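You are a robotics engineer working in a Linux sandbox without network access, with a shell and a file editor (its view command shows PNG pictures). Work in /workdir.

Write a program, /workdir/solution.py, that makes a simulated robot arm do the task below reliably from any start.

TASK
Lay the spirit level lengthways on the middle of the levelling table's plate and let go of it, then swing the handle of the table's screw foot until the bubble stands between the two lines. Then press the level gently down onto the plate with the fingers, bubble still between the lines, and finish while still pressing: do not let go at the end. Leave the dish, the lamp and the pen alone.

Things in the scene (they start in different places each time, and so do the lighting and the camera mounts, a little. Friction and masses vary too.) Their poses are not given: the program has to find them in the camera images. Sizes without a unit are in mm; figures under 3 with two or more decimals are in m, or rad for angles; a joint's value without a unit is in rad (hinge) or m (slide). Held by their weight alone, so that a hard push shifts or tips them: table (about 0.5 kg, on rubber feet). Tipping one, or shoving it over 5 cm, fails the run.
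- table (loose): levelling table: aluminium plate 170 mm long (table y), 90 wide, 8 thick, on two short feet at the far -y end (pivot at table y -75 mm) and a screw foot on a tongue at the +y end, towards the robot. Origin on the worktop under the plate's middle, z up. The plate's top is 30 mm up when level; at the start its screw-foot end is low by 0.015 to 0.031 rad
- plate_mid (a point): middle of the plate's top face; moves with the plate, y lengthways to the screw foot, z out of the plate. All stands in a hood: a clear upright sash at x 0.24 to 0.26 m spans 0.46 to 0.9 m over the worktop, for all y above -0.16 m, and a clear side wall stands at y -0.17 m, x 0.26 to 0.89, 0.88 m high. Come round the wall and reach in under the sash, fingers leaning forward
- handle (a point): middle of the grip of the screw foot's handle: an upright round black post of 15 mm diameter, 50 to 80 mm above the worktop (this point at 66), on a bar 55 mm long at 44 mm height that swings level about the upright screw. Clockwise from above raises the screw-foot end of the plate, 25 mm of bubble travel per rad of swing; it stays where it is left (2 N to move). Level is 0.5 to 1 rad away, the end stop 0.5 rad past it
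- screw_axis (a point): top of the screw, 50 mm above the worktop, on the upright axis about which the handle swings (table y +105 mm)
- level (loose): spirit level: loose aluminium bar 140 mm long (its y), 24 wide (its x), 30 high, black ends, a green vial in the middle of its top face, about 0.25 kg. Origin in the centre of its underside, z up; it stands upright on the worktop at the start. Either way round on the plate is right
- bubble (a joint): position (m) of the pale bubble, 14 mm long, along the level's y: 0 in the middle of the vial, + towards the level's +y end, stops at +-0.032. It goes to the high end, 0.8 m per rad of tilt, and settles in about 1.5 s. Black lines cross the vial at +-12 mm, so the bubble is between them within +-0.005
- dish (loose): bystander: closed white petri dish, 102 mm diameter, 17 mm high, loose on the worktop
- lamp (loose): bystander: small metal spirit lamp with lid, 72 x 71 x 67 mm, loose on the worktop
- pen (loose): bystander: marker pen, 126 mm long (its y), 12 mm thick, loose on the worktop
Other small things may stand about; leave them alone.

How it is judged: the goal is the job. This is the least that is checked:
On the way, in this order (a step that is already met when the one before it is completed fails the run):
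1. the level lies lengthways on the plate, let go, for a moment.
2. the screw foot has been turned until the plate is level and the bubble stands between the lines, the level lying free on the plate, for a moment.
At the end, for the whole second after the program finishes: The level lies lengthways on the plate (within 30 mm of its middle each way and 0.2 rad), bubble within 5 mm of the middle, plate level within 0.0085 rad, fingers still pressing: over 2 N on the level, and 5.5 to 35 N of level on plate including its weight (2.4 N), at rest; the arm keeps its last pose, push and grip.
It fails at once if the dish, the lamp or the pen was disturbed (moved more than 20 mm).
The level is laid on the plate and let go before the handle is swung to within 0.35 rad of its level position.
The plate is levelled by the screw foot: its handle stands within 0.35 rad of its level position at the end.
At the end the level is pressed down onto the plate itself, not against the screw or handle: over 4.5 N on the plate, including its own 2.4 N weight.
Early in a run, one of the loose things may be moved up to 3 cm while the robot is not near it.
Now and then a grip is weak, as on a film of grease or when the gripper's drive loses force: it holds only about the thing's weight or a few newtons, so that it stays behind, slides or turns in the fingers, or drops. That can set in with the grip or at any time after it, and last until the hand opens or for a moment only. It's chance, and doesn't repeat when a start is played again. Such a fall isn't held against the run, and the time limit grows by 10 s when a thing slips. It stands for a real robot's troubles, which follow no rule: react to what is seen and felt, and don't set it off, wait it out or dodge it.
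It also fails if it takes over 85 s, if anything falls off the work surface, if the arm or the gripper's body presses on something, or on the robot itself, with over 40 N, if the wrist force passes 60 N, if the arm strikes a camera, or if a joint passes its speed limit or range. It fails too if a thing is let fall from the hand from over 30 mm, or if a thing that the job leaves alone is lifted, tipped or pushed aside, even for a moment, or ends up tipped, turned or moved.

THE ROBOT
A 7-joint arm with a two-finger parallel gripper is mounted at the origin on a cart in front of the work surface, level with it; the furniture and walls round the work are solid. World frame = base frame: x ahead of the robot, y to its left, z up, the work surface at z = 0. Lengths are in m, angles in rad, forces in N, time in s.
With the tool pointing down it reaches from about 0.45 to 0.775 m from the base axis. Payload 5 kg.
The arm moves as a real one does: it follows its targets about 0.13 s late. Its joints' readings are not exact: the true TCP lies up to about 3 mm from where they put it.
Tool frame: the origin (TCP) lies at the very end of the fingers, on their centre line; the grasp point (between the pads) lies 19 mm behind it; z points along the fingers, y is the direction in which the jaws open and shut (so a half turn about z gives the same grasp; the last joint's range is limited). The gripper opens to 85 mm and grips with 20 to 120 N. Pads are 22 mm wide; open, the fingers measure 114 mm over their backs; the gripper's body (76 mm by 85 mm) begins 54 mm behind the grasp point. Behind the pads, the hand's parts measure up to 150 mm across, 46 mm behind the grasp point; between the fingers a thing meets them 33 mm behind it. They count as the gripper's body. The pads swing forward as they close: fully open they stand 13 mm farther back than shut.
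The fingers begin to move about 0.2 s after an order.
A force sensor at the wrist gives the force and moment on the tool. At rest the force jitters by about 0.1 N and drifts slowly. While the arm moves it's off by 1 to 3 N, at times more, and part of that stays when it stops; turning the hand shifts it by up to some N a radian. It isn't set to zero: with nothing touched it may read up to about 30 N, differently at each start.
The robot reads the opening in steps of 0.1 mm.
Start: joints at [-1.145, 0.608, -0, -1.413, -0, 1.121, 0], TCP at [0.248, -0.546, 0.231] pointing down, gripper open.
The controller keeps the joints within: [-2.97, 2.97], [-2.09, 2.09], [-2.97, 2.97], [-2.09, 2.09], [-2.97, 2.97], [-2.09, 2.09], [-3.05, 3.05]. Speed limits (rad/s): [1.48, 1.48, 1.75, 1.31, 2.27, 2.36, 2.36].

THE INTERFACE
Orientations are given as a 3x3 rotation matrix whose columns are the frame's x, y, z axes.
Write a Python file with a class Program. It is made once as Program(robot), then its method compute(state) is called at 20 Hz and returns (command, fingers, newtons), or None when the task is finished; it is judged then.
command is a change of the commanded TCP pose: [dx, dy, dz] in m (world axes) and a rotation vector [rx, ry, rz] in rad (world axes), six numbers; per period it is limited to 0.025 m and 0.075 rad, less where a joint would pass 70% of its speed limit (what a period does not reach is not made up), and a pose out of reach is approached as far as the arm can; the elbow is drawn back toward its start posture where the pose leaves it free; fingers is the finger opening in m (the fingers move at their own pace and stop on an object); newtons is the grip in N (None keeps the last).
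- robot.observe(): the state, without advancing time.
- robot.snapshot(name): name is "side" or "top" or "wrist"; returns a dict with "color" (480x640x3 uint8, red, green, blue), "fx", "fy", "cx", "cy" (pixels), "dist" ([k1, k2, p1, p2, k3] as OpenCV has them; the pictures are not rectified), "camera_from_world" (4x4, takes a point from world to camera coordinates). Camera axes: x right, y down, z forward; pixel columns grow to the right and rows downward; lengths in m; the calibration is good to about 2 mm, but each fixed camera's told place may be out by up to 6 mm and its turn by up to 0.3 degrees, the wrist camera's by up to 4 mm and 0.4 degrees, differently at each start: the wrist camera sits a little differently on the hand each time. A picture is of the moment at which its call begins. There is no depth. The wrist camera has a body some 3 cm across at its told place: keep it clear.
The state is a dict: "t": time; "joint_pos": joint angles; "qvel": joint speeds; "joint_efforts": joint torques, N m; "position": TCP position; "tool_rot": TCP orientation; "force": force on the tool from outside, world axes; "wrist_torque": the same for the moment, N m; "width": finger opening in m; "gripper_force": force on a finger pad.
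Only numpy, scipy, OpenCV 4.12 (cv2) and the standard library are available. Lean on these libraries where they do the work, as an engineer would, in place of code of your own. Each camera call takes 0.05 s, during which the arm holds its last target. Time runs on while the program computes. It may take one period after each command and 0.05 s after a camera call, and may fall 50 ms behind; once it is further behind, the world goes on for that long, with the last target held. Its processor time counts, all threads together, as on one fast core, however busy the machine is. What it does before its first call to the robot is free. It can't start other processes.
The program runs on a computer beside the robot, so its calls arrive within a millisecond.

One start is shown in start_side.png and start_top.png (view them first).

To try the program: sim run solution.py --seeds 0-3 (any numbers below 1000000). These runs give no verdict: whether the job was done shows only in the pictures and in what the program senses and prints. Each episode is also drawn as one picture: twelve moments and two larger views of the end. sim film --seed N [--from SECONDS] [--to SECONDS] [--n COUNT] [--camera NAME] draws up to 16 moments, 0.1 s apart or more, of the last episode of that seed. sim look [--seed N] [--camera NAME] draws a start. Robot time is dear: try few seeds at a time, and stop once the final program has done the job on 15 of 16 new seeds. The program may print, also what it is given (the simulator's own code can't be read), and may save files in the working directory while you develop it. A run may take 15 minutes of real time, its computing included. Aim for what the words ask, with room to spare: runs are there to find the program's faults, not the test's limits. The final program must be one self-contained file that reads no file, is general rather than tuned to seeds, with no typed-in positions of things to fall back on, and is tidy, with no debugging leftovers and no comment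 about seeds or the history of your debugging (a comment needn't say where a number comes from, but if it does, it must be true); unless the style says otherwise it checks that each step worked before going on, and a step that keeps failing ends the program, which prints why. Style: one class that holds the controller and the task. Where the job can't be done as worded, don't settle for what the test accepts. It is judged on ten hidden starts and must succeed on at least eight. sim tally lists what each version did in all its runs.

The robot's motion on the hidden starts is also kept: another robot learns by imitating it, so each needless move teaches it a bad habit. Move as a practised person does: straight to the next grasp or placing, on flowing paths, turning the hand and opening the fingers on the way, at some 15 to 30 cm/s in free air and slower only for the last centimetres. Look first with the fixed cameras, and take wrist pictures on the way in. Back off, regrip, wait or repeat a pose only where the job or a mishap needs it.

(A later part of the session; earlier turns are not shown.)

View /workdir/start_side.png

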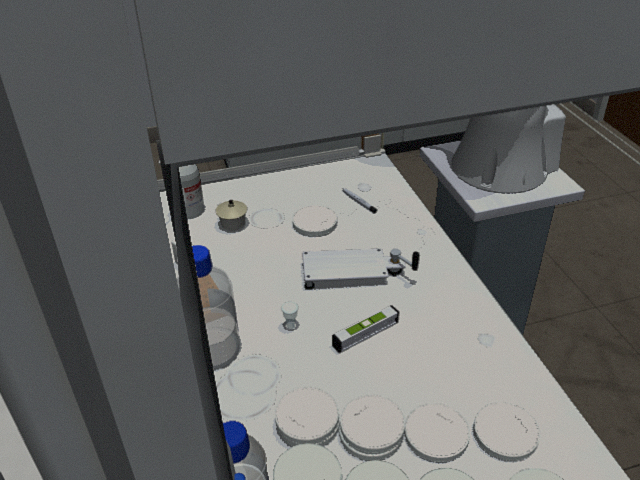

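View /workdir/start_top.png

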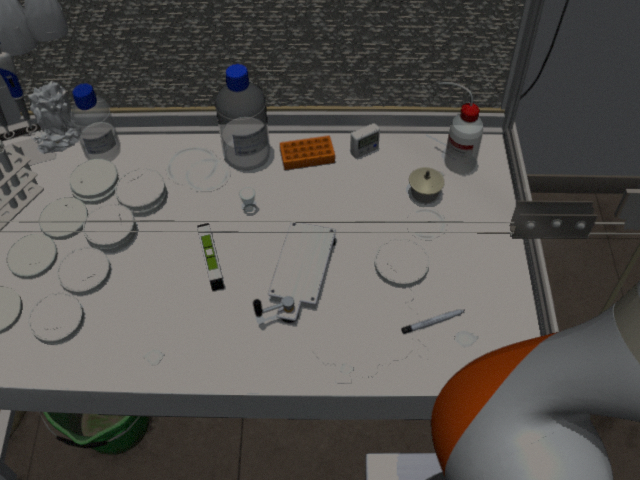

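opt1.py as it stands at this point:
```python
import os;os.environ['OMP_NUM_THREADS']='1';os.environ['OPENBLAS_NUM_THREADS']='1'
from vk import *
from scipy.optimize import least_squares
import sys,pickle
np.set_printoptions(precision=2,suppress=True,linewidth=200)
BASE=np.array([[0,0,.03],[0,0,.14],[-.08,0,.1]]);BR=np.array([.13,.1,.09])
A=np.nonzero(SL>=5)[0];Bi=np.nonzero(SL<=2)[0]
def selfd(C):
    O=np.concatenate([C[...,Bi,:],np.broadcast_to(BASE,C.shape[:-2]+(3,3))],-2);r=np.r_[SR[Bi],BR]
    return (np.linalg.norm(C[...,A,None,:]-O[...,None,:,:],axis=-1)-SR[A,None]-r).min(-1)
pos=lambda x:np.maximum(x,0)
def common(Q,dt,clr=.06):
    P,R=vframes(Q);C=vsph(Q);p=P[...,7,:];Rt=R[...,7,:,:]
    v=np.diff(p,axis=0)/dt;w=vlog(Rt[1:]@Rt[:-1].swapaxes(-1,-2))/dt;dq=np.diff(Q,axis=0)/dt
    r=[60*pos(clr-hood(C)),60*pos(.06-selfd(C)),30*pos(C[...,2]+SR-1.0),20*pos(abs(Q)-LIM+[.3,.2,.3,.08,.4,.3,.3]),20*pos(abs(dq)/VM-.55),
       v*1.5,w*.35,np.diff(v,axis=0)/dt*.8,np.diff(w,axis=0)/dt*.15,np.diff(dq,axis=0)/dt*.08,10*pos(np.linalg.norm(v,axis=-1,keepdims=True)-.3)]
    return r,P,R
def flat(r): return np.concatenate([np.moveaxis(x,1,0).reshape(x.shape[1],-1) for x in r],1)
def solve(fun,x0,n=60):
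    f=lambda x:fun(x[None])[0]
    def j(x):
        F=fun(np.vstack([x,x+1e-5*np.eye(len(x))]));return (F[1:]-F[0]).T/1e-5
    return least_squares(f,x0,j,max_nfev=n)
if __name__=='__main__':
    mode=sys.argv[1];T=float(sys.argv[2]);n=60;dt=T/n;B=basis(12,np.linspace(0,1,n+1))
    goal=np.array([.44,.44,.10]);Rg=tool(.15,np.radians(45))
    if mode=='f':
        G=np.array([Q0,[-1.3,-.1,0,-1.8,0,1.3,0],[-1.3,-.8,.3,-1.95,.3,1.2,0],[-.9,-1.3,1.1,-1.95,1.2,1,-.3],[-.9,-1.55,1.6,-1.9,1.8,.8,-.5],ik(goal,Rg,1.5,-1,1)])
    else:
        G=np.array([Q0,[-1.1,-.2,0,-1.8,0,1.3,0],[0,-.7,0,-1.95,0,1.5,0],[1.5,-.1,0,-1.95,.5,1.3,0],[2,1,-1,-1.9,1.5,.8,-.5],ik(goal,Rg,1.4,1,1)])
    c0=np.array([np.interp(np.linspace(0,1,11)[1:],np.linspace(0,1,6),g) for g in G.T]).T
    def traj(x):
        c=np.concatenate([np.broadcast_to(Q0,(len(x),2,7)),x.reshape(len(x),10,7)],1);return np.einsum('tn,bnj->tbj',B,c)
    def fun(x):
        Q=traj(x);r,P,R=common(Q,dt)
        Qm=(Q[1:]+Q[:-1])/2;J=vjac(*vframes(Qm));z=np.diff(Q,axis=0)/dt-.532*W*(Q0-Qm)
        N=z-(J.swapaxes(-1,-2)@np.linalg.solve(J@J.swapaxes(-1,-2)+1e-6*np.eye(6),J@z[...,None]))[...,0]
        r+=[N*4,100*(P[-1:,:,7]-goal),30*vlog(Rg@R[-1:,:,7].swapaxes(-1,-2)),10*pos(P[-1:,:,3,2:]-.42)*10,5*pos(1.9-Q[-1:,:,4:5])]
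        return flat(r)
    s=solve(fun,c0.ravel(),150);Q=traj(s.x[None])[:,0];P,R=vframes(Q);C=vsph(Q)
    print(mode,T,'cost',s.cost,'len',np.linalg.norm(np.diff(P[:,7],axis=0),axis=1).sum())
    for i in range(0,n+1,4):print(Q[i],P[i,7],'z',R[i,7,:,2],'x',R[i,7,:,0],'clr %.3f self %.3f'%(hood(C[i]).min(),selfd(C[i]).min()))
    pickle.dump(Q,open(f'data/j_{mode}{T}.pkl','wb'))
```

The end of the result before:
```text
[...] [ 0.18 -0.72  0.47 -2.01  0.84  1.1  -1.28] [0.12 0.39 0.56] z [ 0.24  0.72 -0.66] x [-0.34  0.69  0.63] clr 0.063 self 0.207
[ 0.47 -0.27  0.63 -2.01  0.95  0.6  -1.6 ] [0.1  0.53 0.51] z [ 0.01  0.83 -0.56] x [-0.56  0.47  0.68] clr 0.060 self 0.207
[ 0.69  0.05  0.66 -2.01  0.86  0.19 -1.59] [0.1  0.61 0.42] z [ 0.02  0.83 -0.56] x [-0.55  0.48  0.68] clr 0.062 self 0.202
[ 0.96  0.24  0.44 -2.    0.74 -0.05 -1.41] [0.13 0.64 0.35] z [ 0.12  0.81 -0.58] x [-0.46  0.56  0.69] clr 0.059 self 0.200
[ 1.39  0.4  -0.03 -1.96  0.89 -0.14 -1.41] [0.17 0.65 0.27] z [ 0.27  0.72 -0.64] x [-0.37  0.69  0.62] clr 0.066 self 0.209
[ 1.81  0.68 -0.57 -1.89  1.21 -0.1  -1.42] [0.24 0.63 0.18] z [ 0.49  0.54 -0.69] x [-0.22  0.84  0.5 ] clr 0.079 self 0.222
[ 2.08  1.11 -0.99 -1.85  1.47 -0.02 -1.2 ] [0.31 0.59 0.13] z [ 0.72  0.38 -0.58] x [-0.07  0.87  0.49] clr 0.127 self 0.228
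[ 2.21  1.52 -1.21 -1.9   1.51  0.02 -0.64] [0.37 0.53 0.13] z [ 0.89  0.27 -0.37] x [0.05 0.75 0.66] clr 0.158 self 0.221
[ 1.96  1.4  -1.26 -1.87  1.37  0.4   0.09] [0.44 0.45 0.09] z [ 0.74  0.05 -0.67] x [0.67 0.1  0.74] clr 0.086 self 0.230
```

```bash
cd /workdir; cat > task.py <<'E'
from opt1 import *
def wd(p,h,a): return np.linalg.norm(p-.2994*np.array([np.sin(a)*np.cos(h),np.sin(a)*np.sin(h),-np.cos(a)])-[0,0,.36])
def U(h): return np.array([np.cos(h),np.sin(h)])
def choose(tb,L0=46,L1=38):
    for e in np.linspace(0,3,61):
        a=np.radians(np.interp(e,[0,1],[L0,L1]));f=np.interp(e,[0,1,2],[.01,.02,.04]);k=np.interp(e,[2,3],[0,1])
        c=tb[:2]+k*.02*tb[:2]/np.linalg.norm(tb[:2]);h=tb[2]-k*.14
        if wd(np.r_[c+f*U(h),.058],h,a)>.419:break
    return a,f,c,h,e
def seg(cp,T):
    cp=np.array(cp);cp=np.r_[cp[:1],cp,cp[-1:]];return basis(len(cp),np.linspace(0,1,int(T*20)+1)[1:])@cp
def rest(lv,tb,**k):
    a,f,c,h,e=choose(tb,**k)
    g=np.r_[lv[:2]+f*U(lv[2]),.016,lv[2],a,0];pl=np.r_[c+f*U(h),.046,h,a,0];up=np.array([0,0,1,0,0,0.])
    sc=tb[:2]-.105*U(tb[2]);hp=lambda an,hd,b=0:np.r_[sc+.055*U(an)-(.015+b)*U(hd),.06,hd,np.radians(55),0]
    pr=np.r_[tb[:2]-.035*U(tb[2]),.069,-.45,np.radians(55),0]
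    X=[seg([g,g],.8),seg([g,g+up*.05,pl+up*.02,pl],2.6),seg([pl,pl],.8),seg([pl,pl+up*.07,hp(1.9,-.3,.04)+up*.06,hp(1.9,-.3,.02)],2.5),seg([hp(1.9,-.3,.02),hp(1.9,-.3),hp(1.5,-.4),hp(1.1,-.5)],3),seg([hp(1.1,-.5)]*2,1.5),seg([hp(1.1,-.5),hp(1.1,-.5,.01)+up*.05,pr+up*.04,pr],2),seg([pr,pr],3)]
    return g,np.vstack(X),e
def layouts(n,seed=0):
    r=np.random.default_rng(seed)
    return [(r.uniform([.45,.42,0],[.535,.46,.35]),r.uniform([.46,.24,-.29],[.545,.295,.06])) for i in range(n)]
if __name__=='__main__':
  for L0,L1 in((50,40),(46,38),(44,36)):
   for psi in (1.3,1.6):
    Ls=layouts(300);R=[rest(*l,L0=L0,L1=L1) for l in Ls]
    X=np.stack([np.vstack([seg([g,g],1),x]) for g,x,e in R],1);q=np.array([ik(g[:3],tool(g[3],g[4]),psi,-1,1) for g,x,e in R])
    Q=vsim(X,q,k=.0266);c=hood(vsph(Q)).min(-1)
    print(L0,psi,'e',np.percentile([r[2] for r in R],[50,75,90,97]))
    for n,(a,b) in dict(pick=(0,40),carry=(40,70),place=(70,104),handle=(104,244),press=(244,400)).items():
        print('  ',n,np.percentile(c[a:b].min(0)*1e3,[0,3,10,50]).round(0),'q4',abs(Q[a:b,:,3]).max(),'speed',(abs(np.diff(Q[a:b],axis=0))*20/VM).max((0,1)),'qmax',abs(Q[a:b]).max((0,1)))
E
python3 task.py
```

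```text
50 1.3 e [0.   0.65 1.4  2.05]
   pick [ 41.  58.  74. 130.] q4 1.9551915911180742 speed [0.05 0.12 0.09 0.03 0.12 0.07 0.16] qmax [1.61 1.76 2.15 1.96 2.56 0.66 1.11]
   carry [-66. -36.  13. 103.] q4 2.0608742692360584 speed [1.07 1.03 1.24 0.34 1.54 0.84 1.32] qmax [2.06 1.76 2.67 2.06 2.44 0.7  0.82]
   place [-75. -45.  10. 100.] q4 2.064449894039479 speed [0.25 0.35 0.32 0.18 0.32 0.26 0.37] qmax [2.12 1.75 2.7  2.06 2.36 0.73 1.06]
   handle [-65. -32.  15.  73.] q4 2.212022634020072 speed [0.73 0.64 0.33 0.16 1.29 0.44 1.4 ] qmax [2.02 1.74 2.56 2.21 2.36 0.72 1.72]
   press [38. 40. 43. 57.] q4 2.0597809261359368 speed [0.14 0.11 0.06 0.17 0.05 0.15 0.06] qmax [1.47 1.44 2.13 2.06 0.31 0.71 1.72]
50 1.6 e [0.   0.65 1.4  2.05]
   pick [ 62.  72.  88. 130.] q4 1.9551915922116132 speed [0.04 0.17 0.13 0.03 0.1  0.11 0.07] qmax [1.6  1.8  2.04 1.96 2.44 0.84 0.79]
   carry [-62. -23.  26. 105.] q4 2.0608742693081825 speed [1.45 1.37 1.62 0.34 1.95 1.14 1.92] qmax [1.98 1.79 2.62 2.06 2.43 0.7  0.86]
   place [-64. -29.  30. 103.] q4 2.0644498940625464 speed [0.35 0.29 0.36 0.18 0.45 0.25 0.37] qmax [2.04 1.75 2.65 2.06 2.36 0.73 0.97]
   handle [-50. -13.  38.  75.] q4 2.212022558638664 speed [0.72 0.64 0.32 0.16 1.28 0.44 1.4 ] qmax [1.95 1.74 2.53 2.21 2.36 0.72 1.71]
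   press [39. 41. 43. 57.] q4 2.0597809261568605 speed [0.14 0.11 0.06 0.17 0.05 0.15 0.06] qmax [1.47 1.44 2.13 2.06 0.31 0.71 1.71]
46 1.3 e [0.   0.4  1.06 1.8 ]
   pick [ 33.  50.  67. 115.] q4 1.9378761112108043 speed [0.04 0.09 0.08 0.03 0.1  0.06 0.09] qmax [1.64 1.67 2.13 1.94 2.38 0.68 0.98]
   carry [-73. -41.  -7.  81.] q4 2.056301806194269 speed [0.93 0.92 1.02 0.34 0.92 0.73 1.05] qmax [2.08 1.66 2.7  2.06 2.33 0.69 0.83]
   place [-79. -47. -13.  77.] q4 2.064191070144043 speed [0.35 0.25 0.32 0.18 0.45 0.22 0.41] qmax [2.15 1.63 2.73 2.06 2.32 0.73 0.91]
   handle [-71. -37.  -7.  61.] q4 2.217539735126713 speed [0.77 0.62 0.36 0.17 1.23 0.42 1.37] qmax [2.06 1.62 2.6  2.22 2.32 0.72 1.71]
   press [38. 40. 43. 57.] q4 2.059780926151659 speed [0.14 0.11 0.06 0.17 0.05 0.15 0.06] qmax [1.47 1.44 2.13 2.06 0.31 0.71 1.71]
46 1.6 e [0.   0.4  1.06 1.8 ]
   pick [ 47.  65.  80. 130.] q4 1.9378761121160555 speed [0.03 0.17 0.14 0.03 0.09 0.11 0.07] qmax [1.61 1.76 2.02 1.94 2.33 0.87 0.79]
   carry [-72. -29.  14.  83.] q4 2.056301805977321 speed [2.6  2.   2.88 0.34 1.51 1.85 1.93] qmax [2.04 1.69 2.68 2.06 2.32 0.7  0.86]
   place [-73. -37.  11.  79.] q4 2.0641910702231616 speed [0.53 0.47 0.59 0.18 1.29 0.39 1.22] qmax [2.11 1.63 2.72 2.06 2.32 0.73 0.92]
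   handle [-64. -21.  27.  62.] q4 2.2175396379093404 speed [0.77 0.62 0.36 0.17 1.23 0.42 1.36] qmax [2.01 1.62 2.58 2.22 2.32 0.72 1.7 ]
   press [39. 41. 43. 57.] q4 2.059780926172138 speed [0.14 0.11 0.06 0.17 0.05 0.15 0.06] qmax [1.47 1.44 2.13 2.06 0.31 0.71 1.71]
44 1.3 e [0.   0.25 0.85 1.45]
   pick [ 18.  45.  60. 105.] q4 1.9270043037313762 speed [0.03 0.09 0.08 0.03 0.09 0.07 0.06] qmax [1.66 1.62 2.12 1.93 2.3  0.71 0.93]
   carry [-77. -46. -13.  68.] q4 2.046864149154462 speed [0.87 0.83 0.98 0.34 1.04 0.68 1.03] qmax [2.08 1.61 2.7  2.05 2.27 0.69 0.83]
   place [-79. -53. -25.  63.] q4 2.064615276537923 speed [0.44 0.37 0.51 0.18 0.41 0.36 0.31] qmax [2.16 1.57 2.74 2.06 2.29 0.72 0.91]
   handle [-75. -43. -21.  53.] q4 2.2199655850644775 speed [0.8  0.6  0.39 0.17 1.14 0.4  1.31] qmax [2.07 1.62 2.63 2.22 2.29 0.71 1.7 ]
   press [39. 40. 43. 57.] q4 2.0597809261714812 speed [0.14 0.11 0.06 0.17 0.05 0.15 0.06] qmax [1.47 1.44 2.13 2.06 0.31 0.71 1.71]
44 1.6 e [0.   0.25 0.85 1.45]
   pick [ 34.  59.  74. 117.] q4 1.9270043046409278 speed [0.03 0.18 0.14 0.03 0.1  0.12 0.07] qmax [1.64 1.75 2.02 1.93 2.28 0.91 0.8 ]
   carry [-65. -36.   8.  71.] q4 2.0468641491574844 speed [1.33 0.9  1.36 0.34 1.59 0.78 1.53] qmax [1.96 1.64 2.6  2.05 2.26 0.69 0.85]
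   place [-76. -39.   3.  66.] q4 2.0646152762965215 speed [0.96 0.66 1.06 0.18 1.   0.67 0.87] qmax [2.08 1.58 2.69 2.06 2.29 0.72 0.92]
   handle [-65. -27.  20.  54.] q4 2.219965540242716 speed [0.76 0.59 0.37 0.17 1.14 0.4  1.31] qmax [2.   1.62 2.59 2.22 2.29 0.71 1.69]
   press [39. 41. 43. 57.] q4 2.0597809264011975 speed [0.14 0.11 0.06 0.17 0.05 0.15 0.06] qmax [1.47 1.44 2.13 2.06 0.31 0.71 1.69]
```

```bash
cd /workdir; cat > task2.py <<'E'
from task import *
def rest2(lv,tb,L0,L1,hb,T):
    a,f,c,h,e=choose(tb,L0,L1)
    g=np.r_[lv[:2]+f*U(lv[2]),.016,lv[2],a,0];pl=np.r_[c+f*U(h),.046,h,a,0];up=np.array([0,0,1,0,0,0.])
    m1=g+up*.05;m2=pl+up*.02
    if hb is not None: m1[3]=max(m1[3],hb[0]);m2[3]=max(m2[3],hb[1])
    X=[seg([g,g],1.5),seg([g,g+up*.03,m1,m2,pl+up*.012,pl],T),seg([pl,pl],1.5)]
    return g,np.vstack(X),e
if __name__=='__main__':
  Ls=layouts(400)
  for L0,L1 in((53,42),(50,40),(47,40)):
   for hb in (None,(.2,-1),(.35,-1),(.3,0),(.45,0)):
    R=[rest2(*l,L0,L1,hb,2.8) for l in Ls];psi=1.5
    X=np.stack([x for g,x,e in R],1);q=np.array([ik(g[:3],tool(g[3],g[4]),psi,-1,1) for g,x,e in R])
    Q=vsim(X,q,k=.0266);c=hood(vsph(Q)).min((0,2));sp=(abs(np.diff(Q,axis=0))*20/VM).max((0,2))
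    print(L0,hb,np.percentile(c*1e3,[0,1,3,10,50]).round(0),'speed',np.percentile(sp,[100,99,90,50]))
    if hb is None:
        for i in np.argsort(c)[:6]:print('    ',*Ls[i],'%.0f'%(c[i]*1e3),Q[30,i],Q[-1,i])
E
python3 task2.py
```

```text
53 None [-77. -55. -30.  22. 106.] speed [2.66 1.8  0.57 0.3 ]
     [0.5  0.44 0.  ] [0.5  0.25 0.06] -77 [-1.5  -1.46  1.99 -1.63  1.4   0.41  0.11] [-1.95 -0.95  2.48 -2.06  0.01 -0.29  0.85]
     [0.51 0.44 0.01] [0.48 0.25 0.02] -63 [-1.54 -1.47  1.99 -1.58  1.38  0.42  0.12] [-1.9  -0.96  2.45 -2.06  0.12 -0.23  0.83]
     [0.47 0.45 0.01] [0.47 0.25 0.01] -57 [-1.46 -1.46  2.   -1.63  1.33  0.41  0.21] [-1.86 -0.97  2.43 -2.06  0.16 -0.21  0.84]
     [0.47 0.46 0.01] [ 0.48  0.25 -0.03] -56 [-1.45 -1.46  2.   -1.62  1.3   0.42  0.24] [-1.86 -0.98  2.43 -2.06  0.16 -0.2   0.85]
     [0.47 0.45 0.01] [ 0.51  0.25 -0.02] -55 [-1.38 -1.46  2.01 -1.69  1.31  0.38  0.26] [-1.87 -0.99  2.42 -2.06  0.09 -0.25  0.9 ]
     [0.5  0.46 0.02] [ 0.51  0.25 -0.04] -51 [-1.46 -1.47  2.   -1.62  1.33  0.38  0.2 ] [-1.84 -1.01  2.41 -2.06  0.14 -0.23  0.89]
53 (0.2, -1) [-58. -42.  -6.  40. 107.] speed [2.64 1.66 0.49 0.3 ]
53 (0.35, -1) [-59. -42.  -6.  39. 107.] speed [3.94 1.72 0.66 0.33]
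53 (0.3, 0) [-61. -56.  -6.  29. 109.] speed [3.5  1.91 0.61 0.33]
53 (0.45, 0) [-66. -57. -12.  30. 108.] speed [4.18 2.29 0.77 0.36]
50 None [-80. -58. -36.   5.  92.] speed [3.75 1.84 0.58 0.3 ]
     [0.5  0.44 0.  ] [0.5  0.25 0.06] -80 [-1.5  -1.45  1.99 -1.64  1.4   0.45  0.1 ] [-1.99 -0.91  2.52 -2.06  0.03 -0.25  0.78]
     [0.51 0.44 0.01] [0.48 0.25 0.02] -73 [-1.56 -1.46  1.99 -1.57  1.37  0.46  0.11] [-1.95 -0.92  2.5  -2.06  0.11 -0.22  0.76]
     [0.47 0.45 0.01] [0.47 0.25 0.01] -69 [-1.47 -1.45  1.99 -1.62  1.33  0.45  0.19] [-1.92 -0.93  2.48 -2.06  0.15 -0.2   0.77]
     [0.47 0.46 0.01] [ 0.48  0.25 -0.03] -67 [-1.47 -1.45  1.99 -1.61  1.31  0.46  0.22] [-1.91 -0.93  2.48 -2.06  0.17 -0.19  0.77]
     [0.47 0.45 0.01] [ 0.51  0.25 -0.02] -58 [-1.38 -1.45  2.01 -1.69  1.31  0.39  0.25] [-1.88 -0.98  2.43 -2.06  0.09 -0.24  0.88]
     [0.45 0.45 0.  ] [ 0.46  0.24 -0.09] -55 [-1.43 -1.44  2.   -1.67  1.34  0.44  0.19] [-1.86 -0.95  2.44 -2.06  0.32 -0.13  0.74]
50 (0.2, -1) [-70. -55. -20.  27.  95.] speed [6.63 1.34 0.52 0.3 ]
50 (0.35, -1) [-73. -30. -12.  28.  96.] speed [9.5  2.16 0.7  0.33]
50 (0.3, 0) [-72. -59. -21.  20. 100.] speed [2.73 1.97 0.63 0.33]
50 (0.45, 0) [-74. -40. -25.  26.  97.] speed [3.97 2.42 0.81 0.36]
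47 None [-80. -64. -44.   2.  76.] speed [2.16 1.84 0.63 0.3 ]
     [0.5  0.44 0.  ] [0.5  0.25 0.06] -80 [-1.5  -1.45  1.99 -1.64  1.4   0.45  0.1 ] [-1.99 -0.91  2.52 -2.06  0.03 -0.25  0.78]
     [0.51 0.44 0.01] [0.48 0.25 0.02] -73 [-1.56 -1.46  1.99 -1.57  1.37  0.46  0.11] [-1.95 -0.92  2.5  -2.06  0.11 -0.22  0.76]
     [0.47 0.45 0.01] [0.47 0.25 0.01] -69 [-1.47 -1.45  1.99 -1.62  1.33  0.45  0.19] [-1.92 -0.93  2.48 -2.06  0.15 -0.2   0.77]
     [0.47 0.46 0.01] [ 0.48  0.25 -0.03] -67 [-1.47 -1.45  1.99 -1.61  1.31  0.46  0.22] [-1.91 -0.93  2.48 -2.06  0.17 -0.19  0.77]
     [0.53 0.45 0.05] [0.54 0.26 0.03] -64 [-1.46 -1.51  2.   -1.63  1.48  0.32  0.07] [-1.84 -1.07  2.38 -2.04  0.05 -0.33  0.96]
     [0.47 0.45 0.01] [ 0.51  0.25 -0.02] -60 [-1.38 -1.45  2.01 -1.69  1.31  0.4   0.25] [-1.89 -0.97  2.44 -2.06  0.1  -0.23  0.87]
47 (0.2, -1) [-70. -56. -28.  27.  80.] speed [2.32 1.33 0.53 0.3 ]
47 (0.35, -1) [-73. -51. -21.  32.  81.] speed [9.5  2.92 0.74 0.34]
47 (0.3, 0) [-72. -60. -32.  29.  84.] speed [3.36 2.17 0.7  0.33]
47 (0.45, 0) [-74. -60. -36.  36.  82.] speed [4.96 2.54 0.91 0.37]
```

```bash
cd /workdir; cat > task3.py <<'E'
from task import *
def rest3(lv,tb,L0,L1,hb,lb,T,dw):
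    a,f,c,h,e=choose(tb,L0,L1)
    g=np.r_[lv[:2]+f*U(lv[2]),.016,lv[2],a,0];pl=np.r_[c+f*U(h),.046,h,a,0];up=np.array([0,0,1,0,0,0.])
    m1=g+up*.05;m2=pl+up*.02
    m1[3]=max(m1[3],hb);m1[4]-=lb;m2[4]-=lb/2
    X=[seg([g,g],dw),seg([g,g+up*.03,m1,m2,pl+up*.012,pl],T),seg([pl,pl],1.5)]
    return g,np.vstack(X),e
def ev(Ls,psi,*a):
    R=[rest3(*l,*a) for l in Ls]
    X=np.stack([x for g,x,e in R],1);q=np.array([ik(g[:3],tool(g[3],g[4]),psi,-1,1) for g,x,e in R])
    Q=vsim(X,q,k=.0266);return hood(vsph(Q)).min((0,2)),(abs(np.diff(Q,axis=0))*20/VM).max((0,2)),Q
if __name__=='__main__':
  Ls=layouts(300)
  for psi,*a in ((1.5,47,40,0,0,2.8,1.5),(1.8,47,40,0,0,2.8,1.5),(2.0,47,40,0,0,2.8,1.5),(1.5,47,40,0,0,2.8,.8),(1.8,47,40,0,0,2.8,.8),(1.8,47,40,0,0,2,.8),(1.8,47,40,0,0,4,.8),(1.5,47,40,0,.2,2.8,1.5),(1.5,47,40,.3,.2,2.8,1.5),(1.5,47,40,.3,0,4.5,1.5),(1.5,47,47,0,0,2.8,1.5),(1.5,52,52,0,0,2.8,1.5),(1.5,56,56,0,0,2.8,1.5),(1.5,60,60,0,0,2.8,1.5),(1.1,56,56,0,0,2.8,1.5),(1.1,60,60,0,0,2.8,1.5)):
    c,sp,Q=ev(Ls,psi,*a)
    print(psi,a,np.percentile(c*1e3,[0,1,3,10,50]).round(0),'speed',np.percentile(sp,[100,99,90,50]))
  c,sp,Q=ev([(np.array([.5,.44,0]),np.array([.5,.25,.06]))],1.5,47,40,0,0,2.8,1.5);print(Q[::5,0])
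E
python3 task3.py
```

```text
1.5 [47, 40, 0, 0, 2.8, 1.5] [-80. -67. -43.  -5.  76.] speed [2.16 1.84 0.63 0.3 ]
1.8 [47, 40, 0, 0, 2.8, 1.5] [-63. -20.  -4.  35.  80.] speed [3.06 1.55 0.62 0.3 ]
2.0 [47, 40, 0, 0, 2.8, 1.5] [14. 19. 28. 44. 83.] speed [2.38 0.9  0.53 0.29]
1.5 [47, 40, 0, 0, 2.8, 0.8] [-71. -49. -14.  30.  78.] speed [3.75 2.47 0.63 0.3 ]
1.8 [47, 40, 0, 0, 2.8, 0.8] [21. 29. 36. 47. 84.] speed [1.23 0.74 0.49 0.29]
1.8 [47, 40, 0, 0, 2, 0.8] [36. 42. 49. 57. 89.] speed [1.18 0.89 0.63 0.4 ]
1.8 [47, 40, 0, 0, 4, 0.8] [-48. -17.   7.  37.  79.] speed [1.53 0.98 0.42 0.21]
1.5 [47, 40, 0, 0.2, 2.8, 1.5] [-82. -77. -65. -26.  38.] speed [4.4  2.27 0.74 0.32]
1.5 [47, 40, 0.3, 0.2, 2.8, 1.5] [-83. -67. -46. -15.  42.] speed [1.9  0.85 0.47 0.32]
1.5 [47, 40, 0.3, 0, 4.5, 1.5] [-79. -53. -38.   3.  78.] speed [4.11 1.72 0.4  0.2 ]
1.5 [47, 47, 0, 0, 2.8, 1.5] [-58. -43. -35.   5.  91.] speed [3.5  1.96 0.55 0.3 ]
1.5 [52, 52, 0, 0, 2.8, 1.5] [-19.  -9.  -3.  45. 123.] speed [2.07 1.1  0.45 0.29]
1.5 [56, 56, 0, 0, 2.8, 1.5] [ 13.  19.  29.  78. 130.] speed [2.19 0.95 0.41 0.28]
1.5 [60, 60, 0, 0, 2.8, 1.5] [ 46.  56.  61. 100. 130.] speed [2.4  1.52 0.42 0.28]
1.1 [56, 56, 0, 0, 2.8, 1.5] [ -7.  43.  54.  72. 120.] speed [7.17 1.26 0.43 0.33]
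1.1 [60, 60, 0, 0, 2.8, 1.5] [-57. -43. -33. -20.  28.] speed [3.18 1.31 0.45 0.3 ]
[[-1.44 -1.66  1.78 -1.62  1.6   0.68  0.1 ]
 [-1.45 -1.61  1.82 -1.62  1.56  0.63  0.1 ]
 [-1.46 -1.57  1.86 -1.62  1.52  0.58  0.1 ]
 [-1.47 -1.53  1.9  -1.62  1.48  0.54  0.11]
 [-1.48 -1.5   1.93 -1.62  1.44  0.51  0.12]
 [-1.49 -1.48  1.96 -1.62  1.4   0.48  0.13]
 [-1.5  -1.45  1.99 -1.62  1.37  0.45  0.14]
 [-1.51 -1.42  2.   -1.63  1.32  0.44  0.15]
 [-1.51 -1.38  2.01 -1.64  1.27  0.44  0.17]
 [-1.51 -1.34  2.02 -1.65  1.22  0.43  0.18]
 [-1.54 -1.27  2.06 -1.7   1.22  0.36  0.1 ]
 [-1.65 -1.09  2.24 -1.83  1.3   0.17 -0.17]
 [-2.06 -0.83  2.71 -1.96  1.04 -0.2  -0.25]
 [-2.18 -0.78  2.78 -2.05  0.72 -0.27 -0.04]
 [-2.19 -0.79  2.75 -2.07  0.56 -0.28  0.1 ]
 [-2.16 -0.82  2.71 -2.07  0.46 -0.28  0.23]
 [-2.13 -0.84  2.68 -2.06  0.38 -0.28  0.33]
 [-2.1  -0.86  2.65 -2.06  0.31 -0.27  0.42]
 [-2.08 -0.87  2.62 -2.06  0.25 -0.27  0.5 ]
 [-2.06 -0.88  2.59 -2.06  0.19 -0.26  0.57]
 [-2.04 -0.89  2.57 -2.06  0.14 -0.26  0.63]
 [-2.03 -0.9   2.55 -2.06  0.09 -0.26  0.69]
 [-2.01 -0.9   2.54 -2.06  0.05 -0.26  0.74]
 [-2.   -0.91  2.52 -2.06  0.01 -0.26  0.78]]
```

```bash
cd /workdir; cat > opt2.py <<'E'
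from task import *
T=float(sys.argv[1]);wl=float(sys.argv[2]);n=int(T*10);dt=T/n;NV=8
S=np.array([.2478,-.5464,.2313,-1.145,0,0])
GS=np.array([[.55,.44,.016,0,.8,0],[.46,.46,.016,0,.8,0],[.55,.42,.014,.35,.72,0],[.47,.45,.02,.2,.96,0]])
B=basis(NV+6,np.linspace(0,1,n+1))
def cps(x,g):
    v=x[:,:NV*6].reshape(-1,NV,6);o=x[:,NV*6:NV*6+6];b=len(x);t=lambda a:np.broadcast_to(a,(b,6))[:,None]
    o2=np.zeros((b,6));o2[:,2]=.035
    return np.concatenate([t(S),t(S),v,t(g+o),t(g+o2),t(g),t(g)],1)
def sim(x,Bm=B,k=.0266*dt*20):
    c=np.concatenate([cps(x,g) for g in GS]);X=np.einsum('tn,bnj->tbj',Bm,c);return X,vsim(X,k=k,lam=1e-4)
def fun(x):
    b=len(x);X,Q=sim(x);r,P,R=common(Q,dt,.055)
    C=vsph(Q)
    r+=[wl*pos(P[-1:,:,3,2:]-.2),30*pos(.09-X[:-int(1.7/dt),:,2:3]),3*pos(.3-Q[:,:,5:6]),50*(P[:,:,7]-X[...,:3])]
    F=flat(r);return F.reshape(len(GS),b,-1).transpose(1,0,2).reshape(b,-1)/2
Qj=pickle.load(open('data/j_f8.5.pkl','rb'));P,R=vframes(Qj)
E=Rot.from_matrix(R[:,7]@np.diag([1.,-1,-1])).as_euler('ZYX')*[1,-1,1];X0=np.c_[P[:,7],E]
gr=(np.arange(2,NV+2)-1)/(NV+3)*T/8.0
x0=np.r_[np.array([np.interp(gr,np.linspace(0,1,len(X0)),c) for c in X0.T]).T.ravel(),[-.05,.02,.09,0,.1,0]]
s=solve(fun,x0,50);X,Q=sim(s.x[None],basis(NV+6,np.linspace(0,1,2*n+1)),.0266);C=vsph(Q);P,R=vframes(Q)
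print(T,wl,'cost',s.cost,'len',np.linalg.norm(np.diff(X[:,0,:3],axis=0),axis=1).sum(),'speed',(abs(np.diff(Q,axis=0))*20/VM).max((0,1)),'clr',hood(C)[10:].min((0,2))*1e3,'elbow z',P[-1,:,3,2])
for i in range(0,2*n,10):print(i/20,Q[i,0],X[i,0],'v %.2f clr %.3f self %.3f'%(np.linalg.norm(X[i+1,0,:3]-X[i,0,:3])*20,hood(C[i,0]).min(),selfd(C[i,0]).min()))
print(Q[-1]);np.set_printoptions(precision=3);print(repr(s.x.reshape(-1,6)));np.save(f'data/e_{T}_{wl}.npy',s.x.reshape(-1,6))
E
rm log_*; for a in "9 5" "9 25" "8 15" "10 15"; do python3 opt2.py $a > "log_${a// /_}" & done; wait; cat log_*
```

```text
10.0 15.0 cost 13.13469227912902 len 1.6480559210968542 speed [0.43 0.4  0.36 0.39 0.56 0.34 0.5 ] clr [54.05 54.05 54.05 54.05] elbow z [0.35 0.37 0.34 0.23]
0.0 [-1.15  0.61 -0.   -1.41  0.    1.12 -0.  ] [ 0.25 -0.55  0.23 -1.15  0.    0.  ] v 0.02 clr 0.025 self 0.245
0.5 [-1.34  0.44  0.08 -1.6   0.19  1.08 -0.25] [ 0.21 -0.51  0.27 -1.11  0.07  0.19] v 0.23 clr 0.081 self 0.245
1.0 [-1.58  0.19  0.11 -1.8   0.44  1.22 -0.64] [ 0.16 -0.42  0.34 -1.04  0.17  0.4 ] v 0.22 clr 0.117 self 0.245
1.5 [-1.6  -0.09  0.1  -1.92  0.4   1.32 -0.67] [ 0.14 -0.34  0.4  -0.96  0.21  0.32] v 0.19 clr 0.115 self 0.223
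2.0 [-1.54 -0.38  0.13 -1.99  0.31  1.41 -0.58] [ 0.13 -0.26  0.44 -0.89  0.23  0.16] v 0.20 clr 0.062 self 0.170
2.5 [-1.46 -0.65  0.12 -2.01  0.29  1.57 -0.52] [ 0.13 -0.17  0.49 -0.82  0.28  0.08] v 0.19 clr 0.055 self 0.130
3.0 [-1.36 -0.9   0.13 -2.01  0.31  1.69 -0.45] [ 0.14 -0.09  0.52 -0.73  0.38  0.02] v 0.18 clr 0.056 self 0.111
3.5 [-1.24 -1.15  0.17 -2.01  0.37  1.76 -0.34] [ 0.15  0.    0.53 -0.62  0.53 -0.04] v 0.17 clr 0.055 self 0.095
4.0 [-1.13 -1.39  0.22 -2.01  0.48  1.79 -0.18] [ 0.15  0.09  0.52 -0.52  0.71 -0.06] v 0.17 clr 0.055 self 0.091
4.5 [-1.02 -1.6   0.31 -2.01  0.61  1.78  0.03] [ 0.16  0.17  0.5  -0.49  0.85 -0.01] v 0.19 clr 0.056 self 0.098
5.0 [-0.92 -1.77  0.46 -2.01  0.77  1.78  0.34] [ 0.16  0.25  0.45 -0.57  0.9   0.14] v 0.21 clr 0.055 self 0.113
5.5 [-0.82 -1.86  0.69 -2.    0.98  1.67  0.67] [ 0.18  0.34  0.37 -0.69  0.87  0.35] v 0.23 clr 0.065 self 0.156
6.0 [-0.75 -1.87  0.98 -2.01  1.19  1.4   0.92] [ 0.22  0.41  0.3  -0.77  0.78  0.55] v 0.23 clr 0.062 self 0.201
6.5 [-0.76 -1.77  1.29 -2.01  1.38  1.02  1.  ] [ 0.28  0.47  0.23 -0.8   0.66  0.71] v 0.20 clr 0.071 self 0.190
7.0 [-0.87 -1.63  1.56 -1.99  1.62  0.66  0.84] [ 0.34  0.5   0.17 -0.8   0.57  0.8 ] v 0.16 clr 0.089 self 0.195
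7.5 [-1.02 -1.63  1.69 -1.94  1.97  0.53  0.52] [ 0.41  0.51  0.13 -0.79  0.55  0.86] v 0.14 clr 0.094 self 0.215
8.0 [-1.16 -1.73  1.68 -1.87  2.15  0.59  0.33] [ 0.46  0.51  0.1  -0.73  0.6   0.83] v 0.12 clr 0.106 self 0.225
8.5 [-1.31 -1.7   1.68 -1.79  2.04  0.68  0.16] [ 0.51  0.48  0.08 -0.49  0.69  0.57] v 0.10 clr 0.097 self 0.237
9.0 [-1.41 -1.66  1.73 -1.68  1.76  0.65  0.09] [ 0.54  0.45  0.05 -0.18  0.76  0.21] v 0.08 clr 0.112 self 0.237
9.5 [-1.44 -1.64  1.81 -1.62  1.59  0.54  0.11] [ 0.55  0.44  0.03 -0.02  0.8   0.03] v 0.05 clr 0.122 self 0.235
[[-1.47 -1.59  1.9  -1.61  1.51  0.45  0.13]
 [-1.28 -1.54  1.95 -1.71  1.31  0.41  0.37]
 [-1.53 -1.62  1.84 -1.76  2.19  0.73 -0.81]
 [-1.14 -1.88  1.77 -1.86  2.1   0.52 -0.21]]
array([[ 0.143, -0.435,  0.341, -1.049,  0.21 ,  0.609],
       [ 0.134, -0.296,  0.425, -0.914,  0.204,  0.146],
       [ 0.132, -0.134,  0.517, -0.792,  0.289,  0.062],
       [ 0.149,  0.025,  0.538, -0.589,  0.565, -0.076],
       [ 0.156,  0.178,  0.513, -0.413,  0.918, -0.064],
       [ 0.159,  0.332,  0.384, -0.711,  0.913,  0.327],
       [ 0.264,  0.47 ,  0.241, -0.826,  0.687,  0.715],
       [ 0.379,  0.523,  0.14 , -0.781,  0.493,  0.841],
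       [-0.06 ,  0.067,  0.08 , -0.808, -0.172,  0.935]])
8.0 15.0 cost 13.71279884730398 len 1.6523792036942702 speed [0.43 0.43 0.45 0.41 0.58 0.4  0.56] clr [52.7  53.25 52.59 53.33] elbow z [0.36 0.38 0.34 0.23]
0.0 [-1.15  0.61 -0.   -1.41  0.    1.12 -0.  ] [ 0.25 -0.55  0.23 -1.15  0.    0.  ] v 0.02 clr 0.025 self 0.245
0.5 [-1.36  0.42  0.09 -1.61  0.2   1.08 -0.29] [ 0.21 -0.5   0.28 -1.08  0.08  0.2 ] v 0.24 clr 0.086 self 0.245
1.0 [-1.54  0.14  0.12 -1.82  0.39  1.19 -0.64] [ 0.17 -0.42  0.35 -0.97  0.19  0.33] v 0.22 clr 0.115 self 0.242
1.5 [-1.53 -0.17  0.11 -1.95  0.36  1.29 -0.7 ] [ 0.15 -0.33  0.41 -0.85  0.25  0.23] v 0.22 clr 0.094 self 0.214
2.0 [-1.47 -0.47  0.07 -2.    0.34  1.47 -0.71] [ 0.14 -0.23  0.47 -0.72  0.31  0.14] v 0.23 clr 0.054 self 0.157
2.5 [-1.38 -0.77  0.07 -2.01  0.35  1.63 -0.67] [ 0.14 -0.13  0.51 -0.6   0.39  0.06] v 0.21 clr 0.056 self 0.122
3.0 [-1.27 -1.06  0.11 -2.01  0.4   1.73 -0.57] [ 0.15 -0.03  0.54 -0.45  0.52 -0.06] v 0.21 clr 0.055 self 0.115
3.5 [-1.16 -1.34  0.18 -2.01  0.51  1.78 -0.42] [ 0.16  0.08  0.54 -0.29  0.69 -0.17] v 0.21 clr 0.055 self 0.107
4.0 [-1.05 -1.6   0.3  -2.01  0.66  1.78 -0.2 ] [ 0.16  0.18  0.5  -0.16  0.83 -0.22] v 0.23 clr 0.055 self 0.113
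4.5 [-0.93 -1.78  0.49 -2.01  0.85  1.77  0.1 ] [ 0.17  0.28  0.43 -0.13  0.89 -0.15] v 0.27 clr 0.057 self 0.129
5.0 [-0.81 -1.87  0.78 -2.01  1.11  1.64  0.42] [ 0.19  0.37  0.33 -0.2   0.85  0.04] v 0.29 clr 0.077 self 0.183
5.5 [-0.77 -1.85  1.16 -2.    1.39  1.28  0.56] [ 0.25  0.45  0.23 -0.24  0.8   0.23] v 0.29 clr 0.061 self 0.195
6.0 [-0.9  -1.76  1.5  -1.94  1.64  0.85  0.49] [ 0.34  0.5   0.14 -0.31  0.78  0.4 ] v 0.25 clr 0.093 self 0.210
6.5 [-1.12 -1.71  1.69 -1.83  1.83  0.61  0.3 ] [ 0.44  0.5   0.08 -0.37  0.78  0.46] v 0.19 clr 0.110 self 0.235
7.0 [-1.33 -1.65  1.75 -1.71  1.74  0.59  0.14] [ 0.51  0.47  0.06 -0.2   0.79  0.24] v 0.13 clr 0.114 self 0.236
7.5 [-1.43 -1.62  1.82 -1.63  1.57  0.53  0.12] [ 0.54  0.44  0.03 -0.03  0.8   0.03] v 0.06 clr 0.119 self 0.235
[[-1.47 -1.58  1.91 -1.61  1.49  0.44  0.13]
 [-1.28 -1.53  1.96 -1.71  1.29  0.4   0.38]
 [-1.53 -1.63  1.83 -1.76  2.19  0.74 -0.8 ]
 [-1.14 -1.89  1.77 -1.86  2.1   0.53 -0.2 ]]
array([[ 0.171, -0.462,  0.317, -1.033,  0.166,  0.467],
       [ 0.153, -0.338,  0.4  , -0.857,  0.254,  0.208],
       [ 0.137, -0.195,  0.495, -0.681,  0.318,  0.13 ],
       [ 0.152, -0.047,  0.543, -0.489,  0.472, -0.033],
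       [ 0.161,  0.104,  0.542, -0.237,  0.747, -0.211],
       [ 0.167,  0.249,  0.47 , -0.074,  0.933, -0.255],
       [ 0.175,  0.393,  0.316, -0.241,  0.825,  0.098],
       [ 0.301,  0.508,  0.156, -0.231,  0.773,  0.344],
       [-0.096,  0.068,  0.05 , -0.494, -0.02 ,  0.596]])
9.0 25.0 cost 16.317098962473548 len 1.6838669491268936 speed [0.41 0.43 0.4  0.41 0.57 0.36 0.51] clr [53.79 53.79 53.79 53.79] elbow z [0.33 0.34 0.33 0.22]
0.0 [-1.15  0.61 -0.   -1.41  0.    1.12 -0.  ] [ 0.25 -0.55  0.23 -1.15  0.    0.  ] v 0.02 clr 0.025 self 0.245
0.5 [-1.34  0.42  0.08 -1.61  0.19  1.08 -0.26] [ 0.21 -0.5   0.27 -1.1   0.07  0.19] v 0.25 clr 0.083 self 0.245
1.0 [-1.55  0.14  0.1  -1.82  0.39  1.21 -0.61] [ 0.16 -0.41  0.35 -1.01  0.17  0.34] v 0.23 clr 0.115 self 0.241
1.5 [-1.53 -0.17  0.1  -1.95  0.33  1.31 -0.62] [ 0.14 -0.32  0.41 -0.92  0.21  0.23] v 0.21 clr 0.101 self 0.212
2.0 [-1.47 -0.48  0.11 -2.01  0.28  1.46 -0.56] [ 0.13 -0.23  0.46 -0.83  0.25  0.11] v 0.22 clr 0.054 self 0.155
2.5 [-1.38 -0.76  0.11 -2.01  0.29  1.63 -0.51] [ 0.14 -0.13  0.51 -0.74  0.32  0.05] v 0.21 clr 0.056 self 0.119
3.0 [-1.27 -1.03  0.13 -2.01  0.35  1.74 -0.41] [ 0.14 -0.04  0.53 -0.63  0.46 -0.  ] v 0.20 clr 0.057 self 0.104
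3.5 [-1.15 -1.29  0.18 -2.01  0.46  1.78 -0.27] [ 0.15  0.06  0.53 -0.53  0.65 -0.03] v 0.19 clr 0.055 self 0.095
4.0 [-1.05 -1.53  0.25 -2.01  0.61  1.78 -0.05] [ 0.16  0.15  0.52 -0.48  0.83  0.03] v 0.20 clr 0.056 self 0.104
4.5 [-0.95 -1.73  0.37 -2.01  0.78  1.78  0.27] [ 0.16  0.25  0.47 -0.59  0.9   0.21] v 0.22 clr 0.059 self 0.117
5.0 [-0.86 -1.85  0.57 -2.    1.01  1.72  0.66] [ 0.17  0.34  0.4  -0.77  0.83  0.47] v 0.25 clr 0.054 self 0.158
5.5 [-0.8  -1.88  0.86 -2.    1.27  1.47  1.01] [ 0.21  0.43  0.32 -0.9   0.63  0.7 ] v 0.25 clr 0.059 self 0.203
6.0 [-0.79 -1.82  1.21 -2.01  1.53  1.08  1.17] [ 0.28  0.5   0.24 -0.95  0.43  0.86] v 0.23 clr 0.074 self 0.191
6.5 [-0.9  -1.73  1.5  -1.97  1.85  0.73  0.98] [ 0.35  0.53  0.18 -0.93  0.33  0.94] v 0.19 clr 0.084 self 0.202
7.0 [-1.08 -1.78  1.59 -1.91  2.18  0.69  0.63] [ 0.43  0.53  0.13 -0.85  0.38  0.94] v 0.16 clr 0.090 self 0.219
7.5 [-1.28 -1.76  1.59 -1.82  2.18  0.82  0.29] [ 0.49  0.51  0.1  -0.62  0.53  0.72] v 0.15 clr 0.080 self 0.236
8.0 [-1.4  -1.71  1.64 -1.69  1.86  0.78  0.11] [ 0.53  0.47  0.06 -0.25  0.7   0.29] v 0.11 clr 0.096 self 0.240
8.5 [-1.43 -1.7   1.74 -1.62  1.66  0.63  0.11] [ 0.55  0.44  0.03 -0.03  0.79  0.04] v 0.06 clr 0.130 self 0.236
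[[-1.45 -1.65  1.84 -1.61  1.57  0.51  0.12]
 [-1.25 -1.61  1.88 -1.71  1.4   0.49  0.33]
 [-1.52 -1.65  1.81 -1.76  2.19  0.77 -0.77]
 [-1.14 -1.9   1.76 -1.86  2.1   0.54 -0.19]]
array([[ 0.154, -0.442,  0.333, -1.044,  0.181,  0.514],
       [ 0.134, -0.304,  0.419, -0.89 ,  0.211,  0.138],
       [ 0.134, -0.143,  0.514, -0.752,  0.286,  0.06 ],
       [ 0.149,  0.016,  0.538, -0.568,  0.536, -0.043],
       [ 0.161,  0.171,  0.527, -0.405,  0.909, -0.021],
       [ 0.152,  0.321,  0.421, -0.761,  0.928,  0.433],
       [ 0.234,  0.477,  0.287, -0.981,  0.507,  0.824],
       [ 0.36 ,  0.552,  0.158, -0.939,  0.248,  0.961],
       [-0.065,  0.085,  0.092, -0.824, -0.339,  0.984]])
9.0 5.0 cost 10.836027380181049 len 1.5763740104898414 speed [0.47 0.4  0.37 0.37 0.42 0.36 0.55] clr [54.07 54.19 52.7  54.2 ] elbow z [0.43 0.42 0.38 0.25]
0.0 [-1.15  0.61 -0.   -1.41  0.    1.12 -0.  ] [ 0.25 -0.55  0.23 -1.15  0.    0.  ] v 0.02 clr 0.025 self 0.245
0.5 [-1.36  0.44  0.09 -1.59  0.21  1.08 -0.3 ] [ 0.21 -0.51  0.27 -1.09  0.08  0.21] v 0.22 clr 0.085 self 0.245
1.0 [-1.61  0.23  0.15 -1.77  0.46  1.21 -0.71] [ 0.17 -0.43  0.33 -0.97  0.2   0.41] v 0.20 clr 0.118 self 0.245
1.5 [-1.62 -0.04  0.14 -1.91  0.45  1.28 -0.81] [ 0.16 -0.36  0.39 -0.85  0.28  0.33] v 0.19 clr 0.115 self 0.225
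2.0 [-1.57 -0.33  0.11 -1.99  0.41  1.4  -0.82] [ 0.15 -0.28  0.44 -0.73  0.32  0.21] v 0.20 clr 0.064 self 0.178
2.5 [-1.5  -0.59  0.07 -2.01  0.39  1.56 -0.82] [ 0.15 -0.19  0.49 -0.62  0.37  0.12] v 0.19 clr 0.058 self 0.139
3.0 [-1.4  -0.85  0.07 -2.01  0.38  1.67 -0.76] [ 0.15 -0.1   0.52 -0.49  0.44 -0.  ] v 0.18 clr 0.055 self 0.117
3.5 [-1.3  -1.12  0.13 -2.01  0.41  1.74 -0.66] [ 0.15 -0.02  0.54 -0.34  0.53 -0.16] v 0.18 clr 0.055 self 0.111
4.0 [-1.19 -1.38  0.22 -2.01  0.48  1.78 -0.53] [ 0.16  0.07  0.53 -0.16  0.64 -0.33] v 0.18 clr 0.056 self 0.105
4.5 [-1.07 -1.61  0.36 -2.01  0.57  1.79 -0.35] [ 0.16  0.16  0.49  0.01  0.72 -0.48] v 0.19 clr 0.055 self 0.104
5.0 [-0.94 -1.79  0.55 -2.01  0.71  1.77 -0.12] [ 0.17  0.23  0.42  0.14  0.77 -0.54] v 0.22 clr 0.063 self 0.113
5.5 [-0.81 -1.87  0.81 -2.01  0.9   1.67  0.13] [ 0.19  0.31  0.34  0.2   0.79 -0.5 ] v 0.23 clr 0.070 self 0.143
6.0 [-0.75 -1.83  1.13 -2.01  1.08  1.4   0.3 ] [ 0.23  0.37  0.25  0.23  0.79 -0.39] v 0.23 clr 0.056 self 0.200
6.5 [-0.83 -1.69  1.43 -1.98  1.22  1.03  0.33] [ 0.3   0.41  0.17  0.21  0.78 -0.26] v 0.22 clr 0.093 self 0.202
7.0 [-1.04 -1.55  1.68 -1.89  1.29  0.73  0.28] [ 0.39  0.43  0.11  0.13  0.77 -0.13] v 0.19 clr 0.067 self 0.228
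7.5 [-1.27 -1.46  1.84 -1.77  1.32  0.53  0.23] [ 0.46  0.44  0.08  0.04  0.76 -0.04] v 0.15 clr 0.084 self 0.235
8.0 [-1.43 -1.43  1.96 -1.68  1.29  0.4   0.2 ] [ 0.52  0.44  0.05  0.01  0.78 -0.01] v 0.09 clr 0.083 self 0.233
8.5 [-1.52 -1.42  2.05 -1.62  1.25  0.3   0.22] [ 0.55  0.44  0.03  0.    0.8  -0.  ] v 0.05 clr 0.078 self 0.232
[[-1.55 -1.41  2.11 -1.61  1.17  0.24  0.27]
 [-1.34 -1.42  2.08 -1.71  1.04  0.28  0.54]
 [-1.56 -1.53  1.92 -1.76  2.18  0.65 -0.9 ]
 [-1.15 -1.82  1.82 -1.86  2.12  0.47 -0.28]]
array([[ 0.163, -0.459,  0.322, -1.014,  0.192,  0.581],
       [ 0.158, -0.339,  0.401, -0.821,  0.3  ,  0.252],
       [ 0.142, -0.2  ,  0.495, -0.628,  0.347,  0.15 ],
       [ 0.147, -0.057,  0.544, -0.425,  0.475, -0.072],
       [ 0.162,  0.09 ,  0.534, -0.126,  0.667, -0.374],
       [ 0.165,  0.224,  0.45 ,  0.165,  0.784, -0.598],
       [ 0.188,  0.339,  0.293,  0.225,  0.795, -0.475],
       [ 0.306,  0.425,  0.156,  0.242,  0.785, -0.238],
       [-0.099,  0.004,  0.058,  0.029, -0.053, -0.033]])
```

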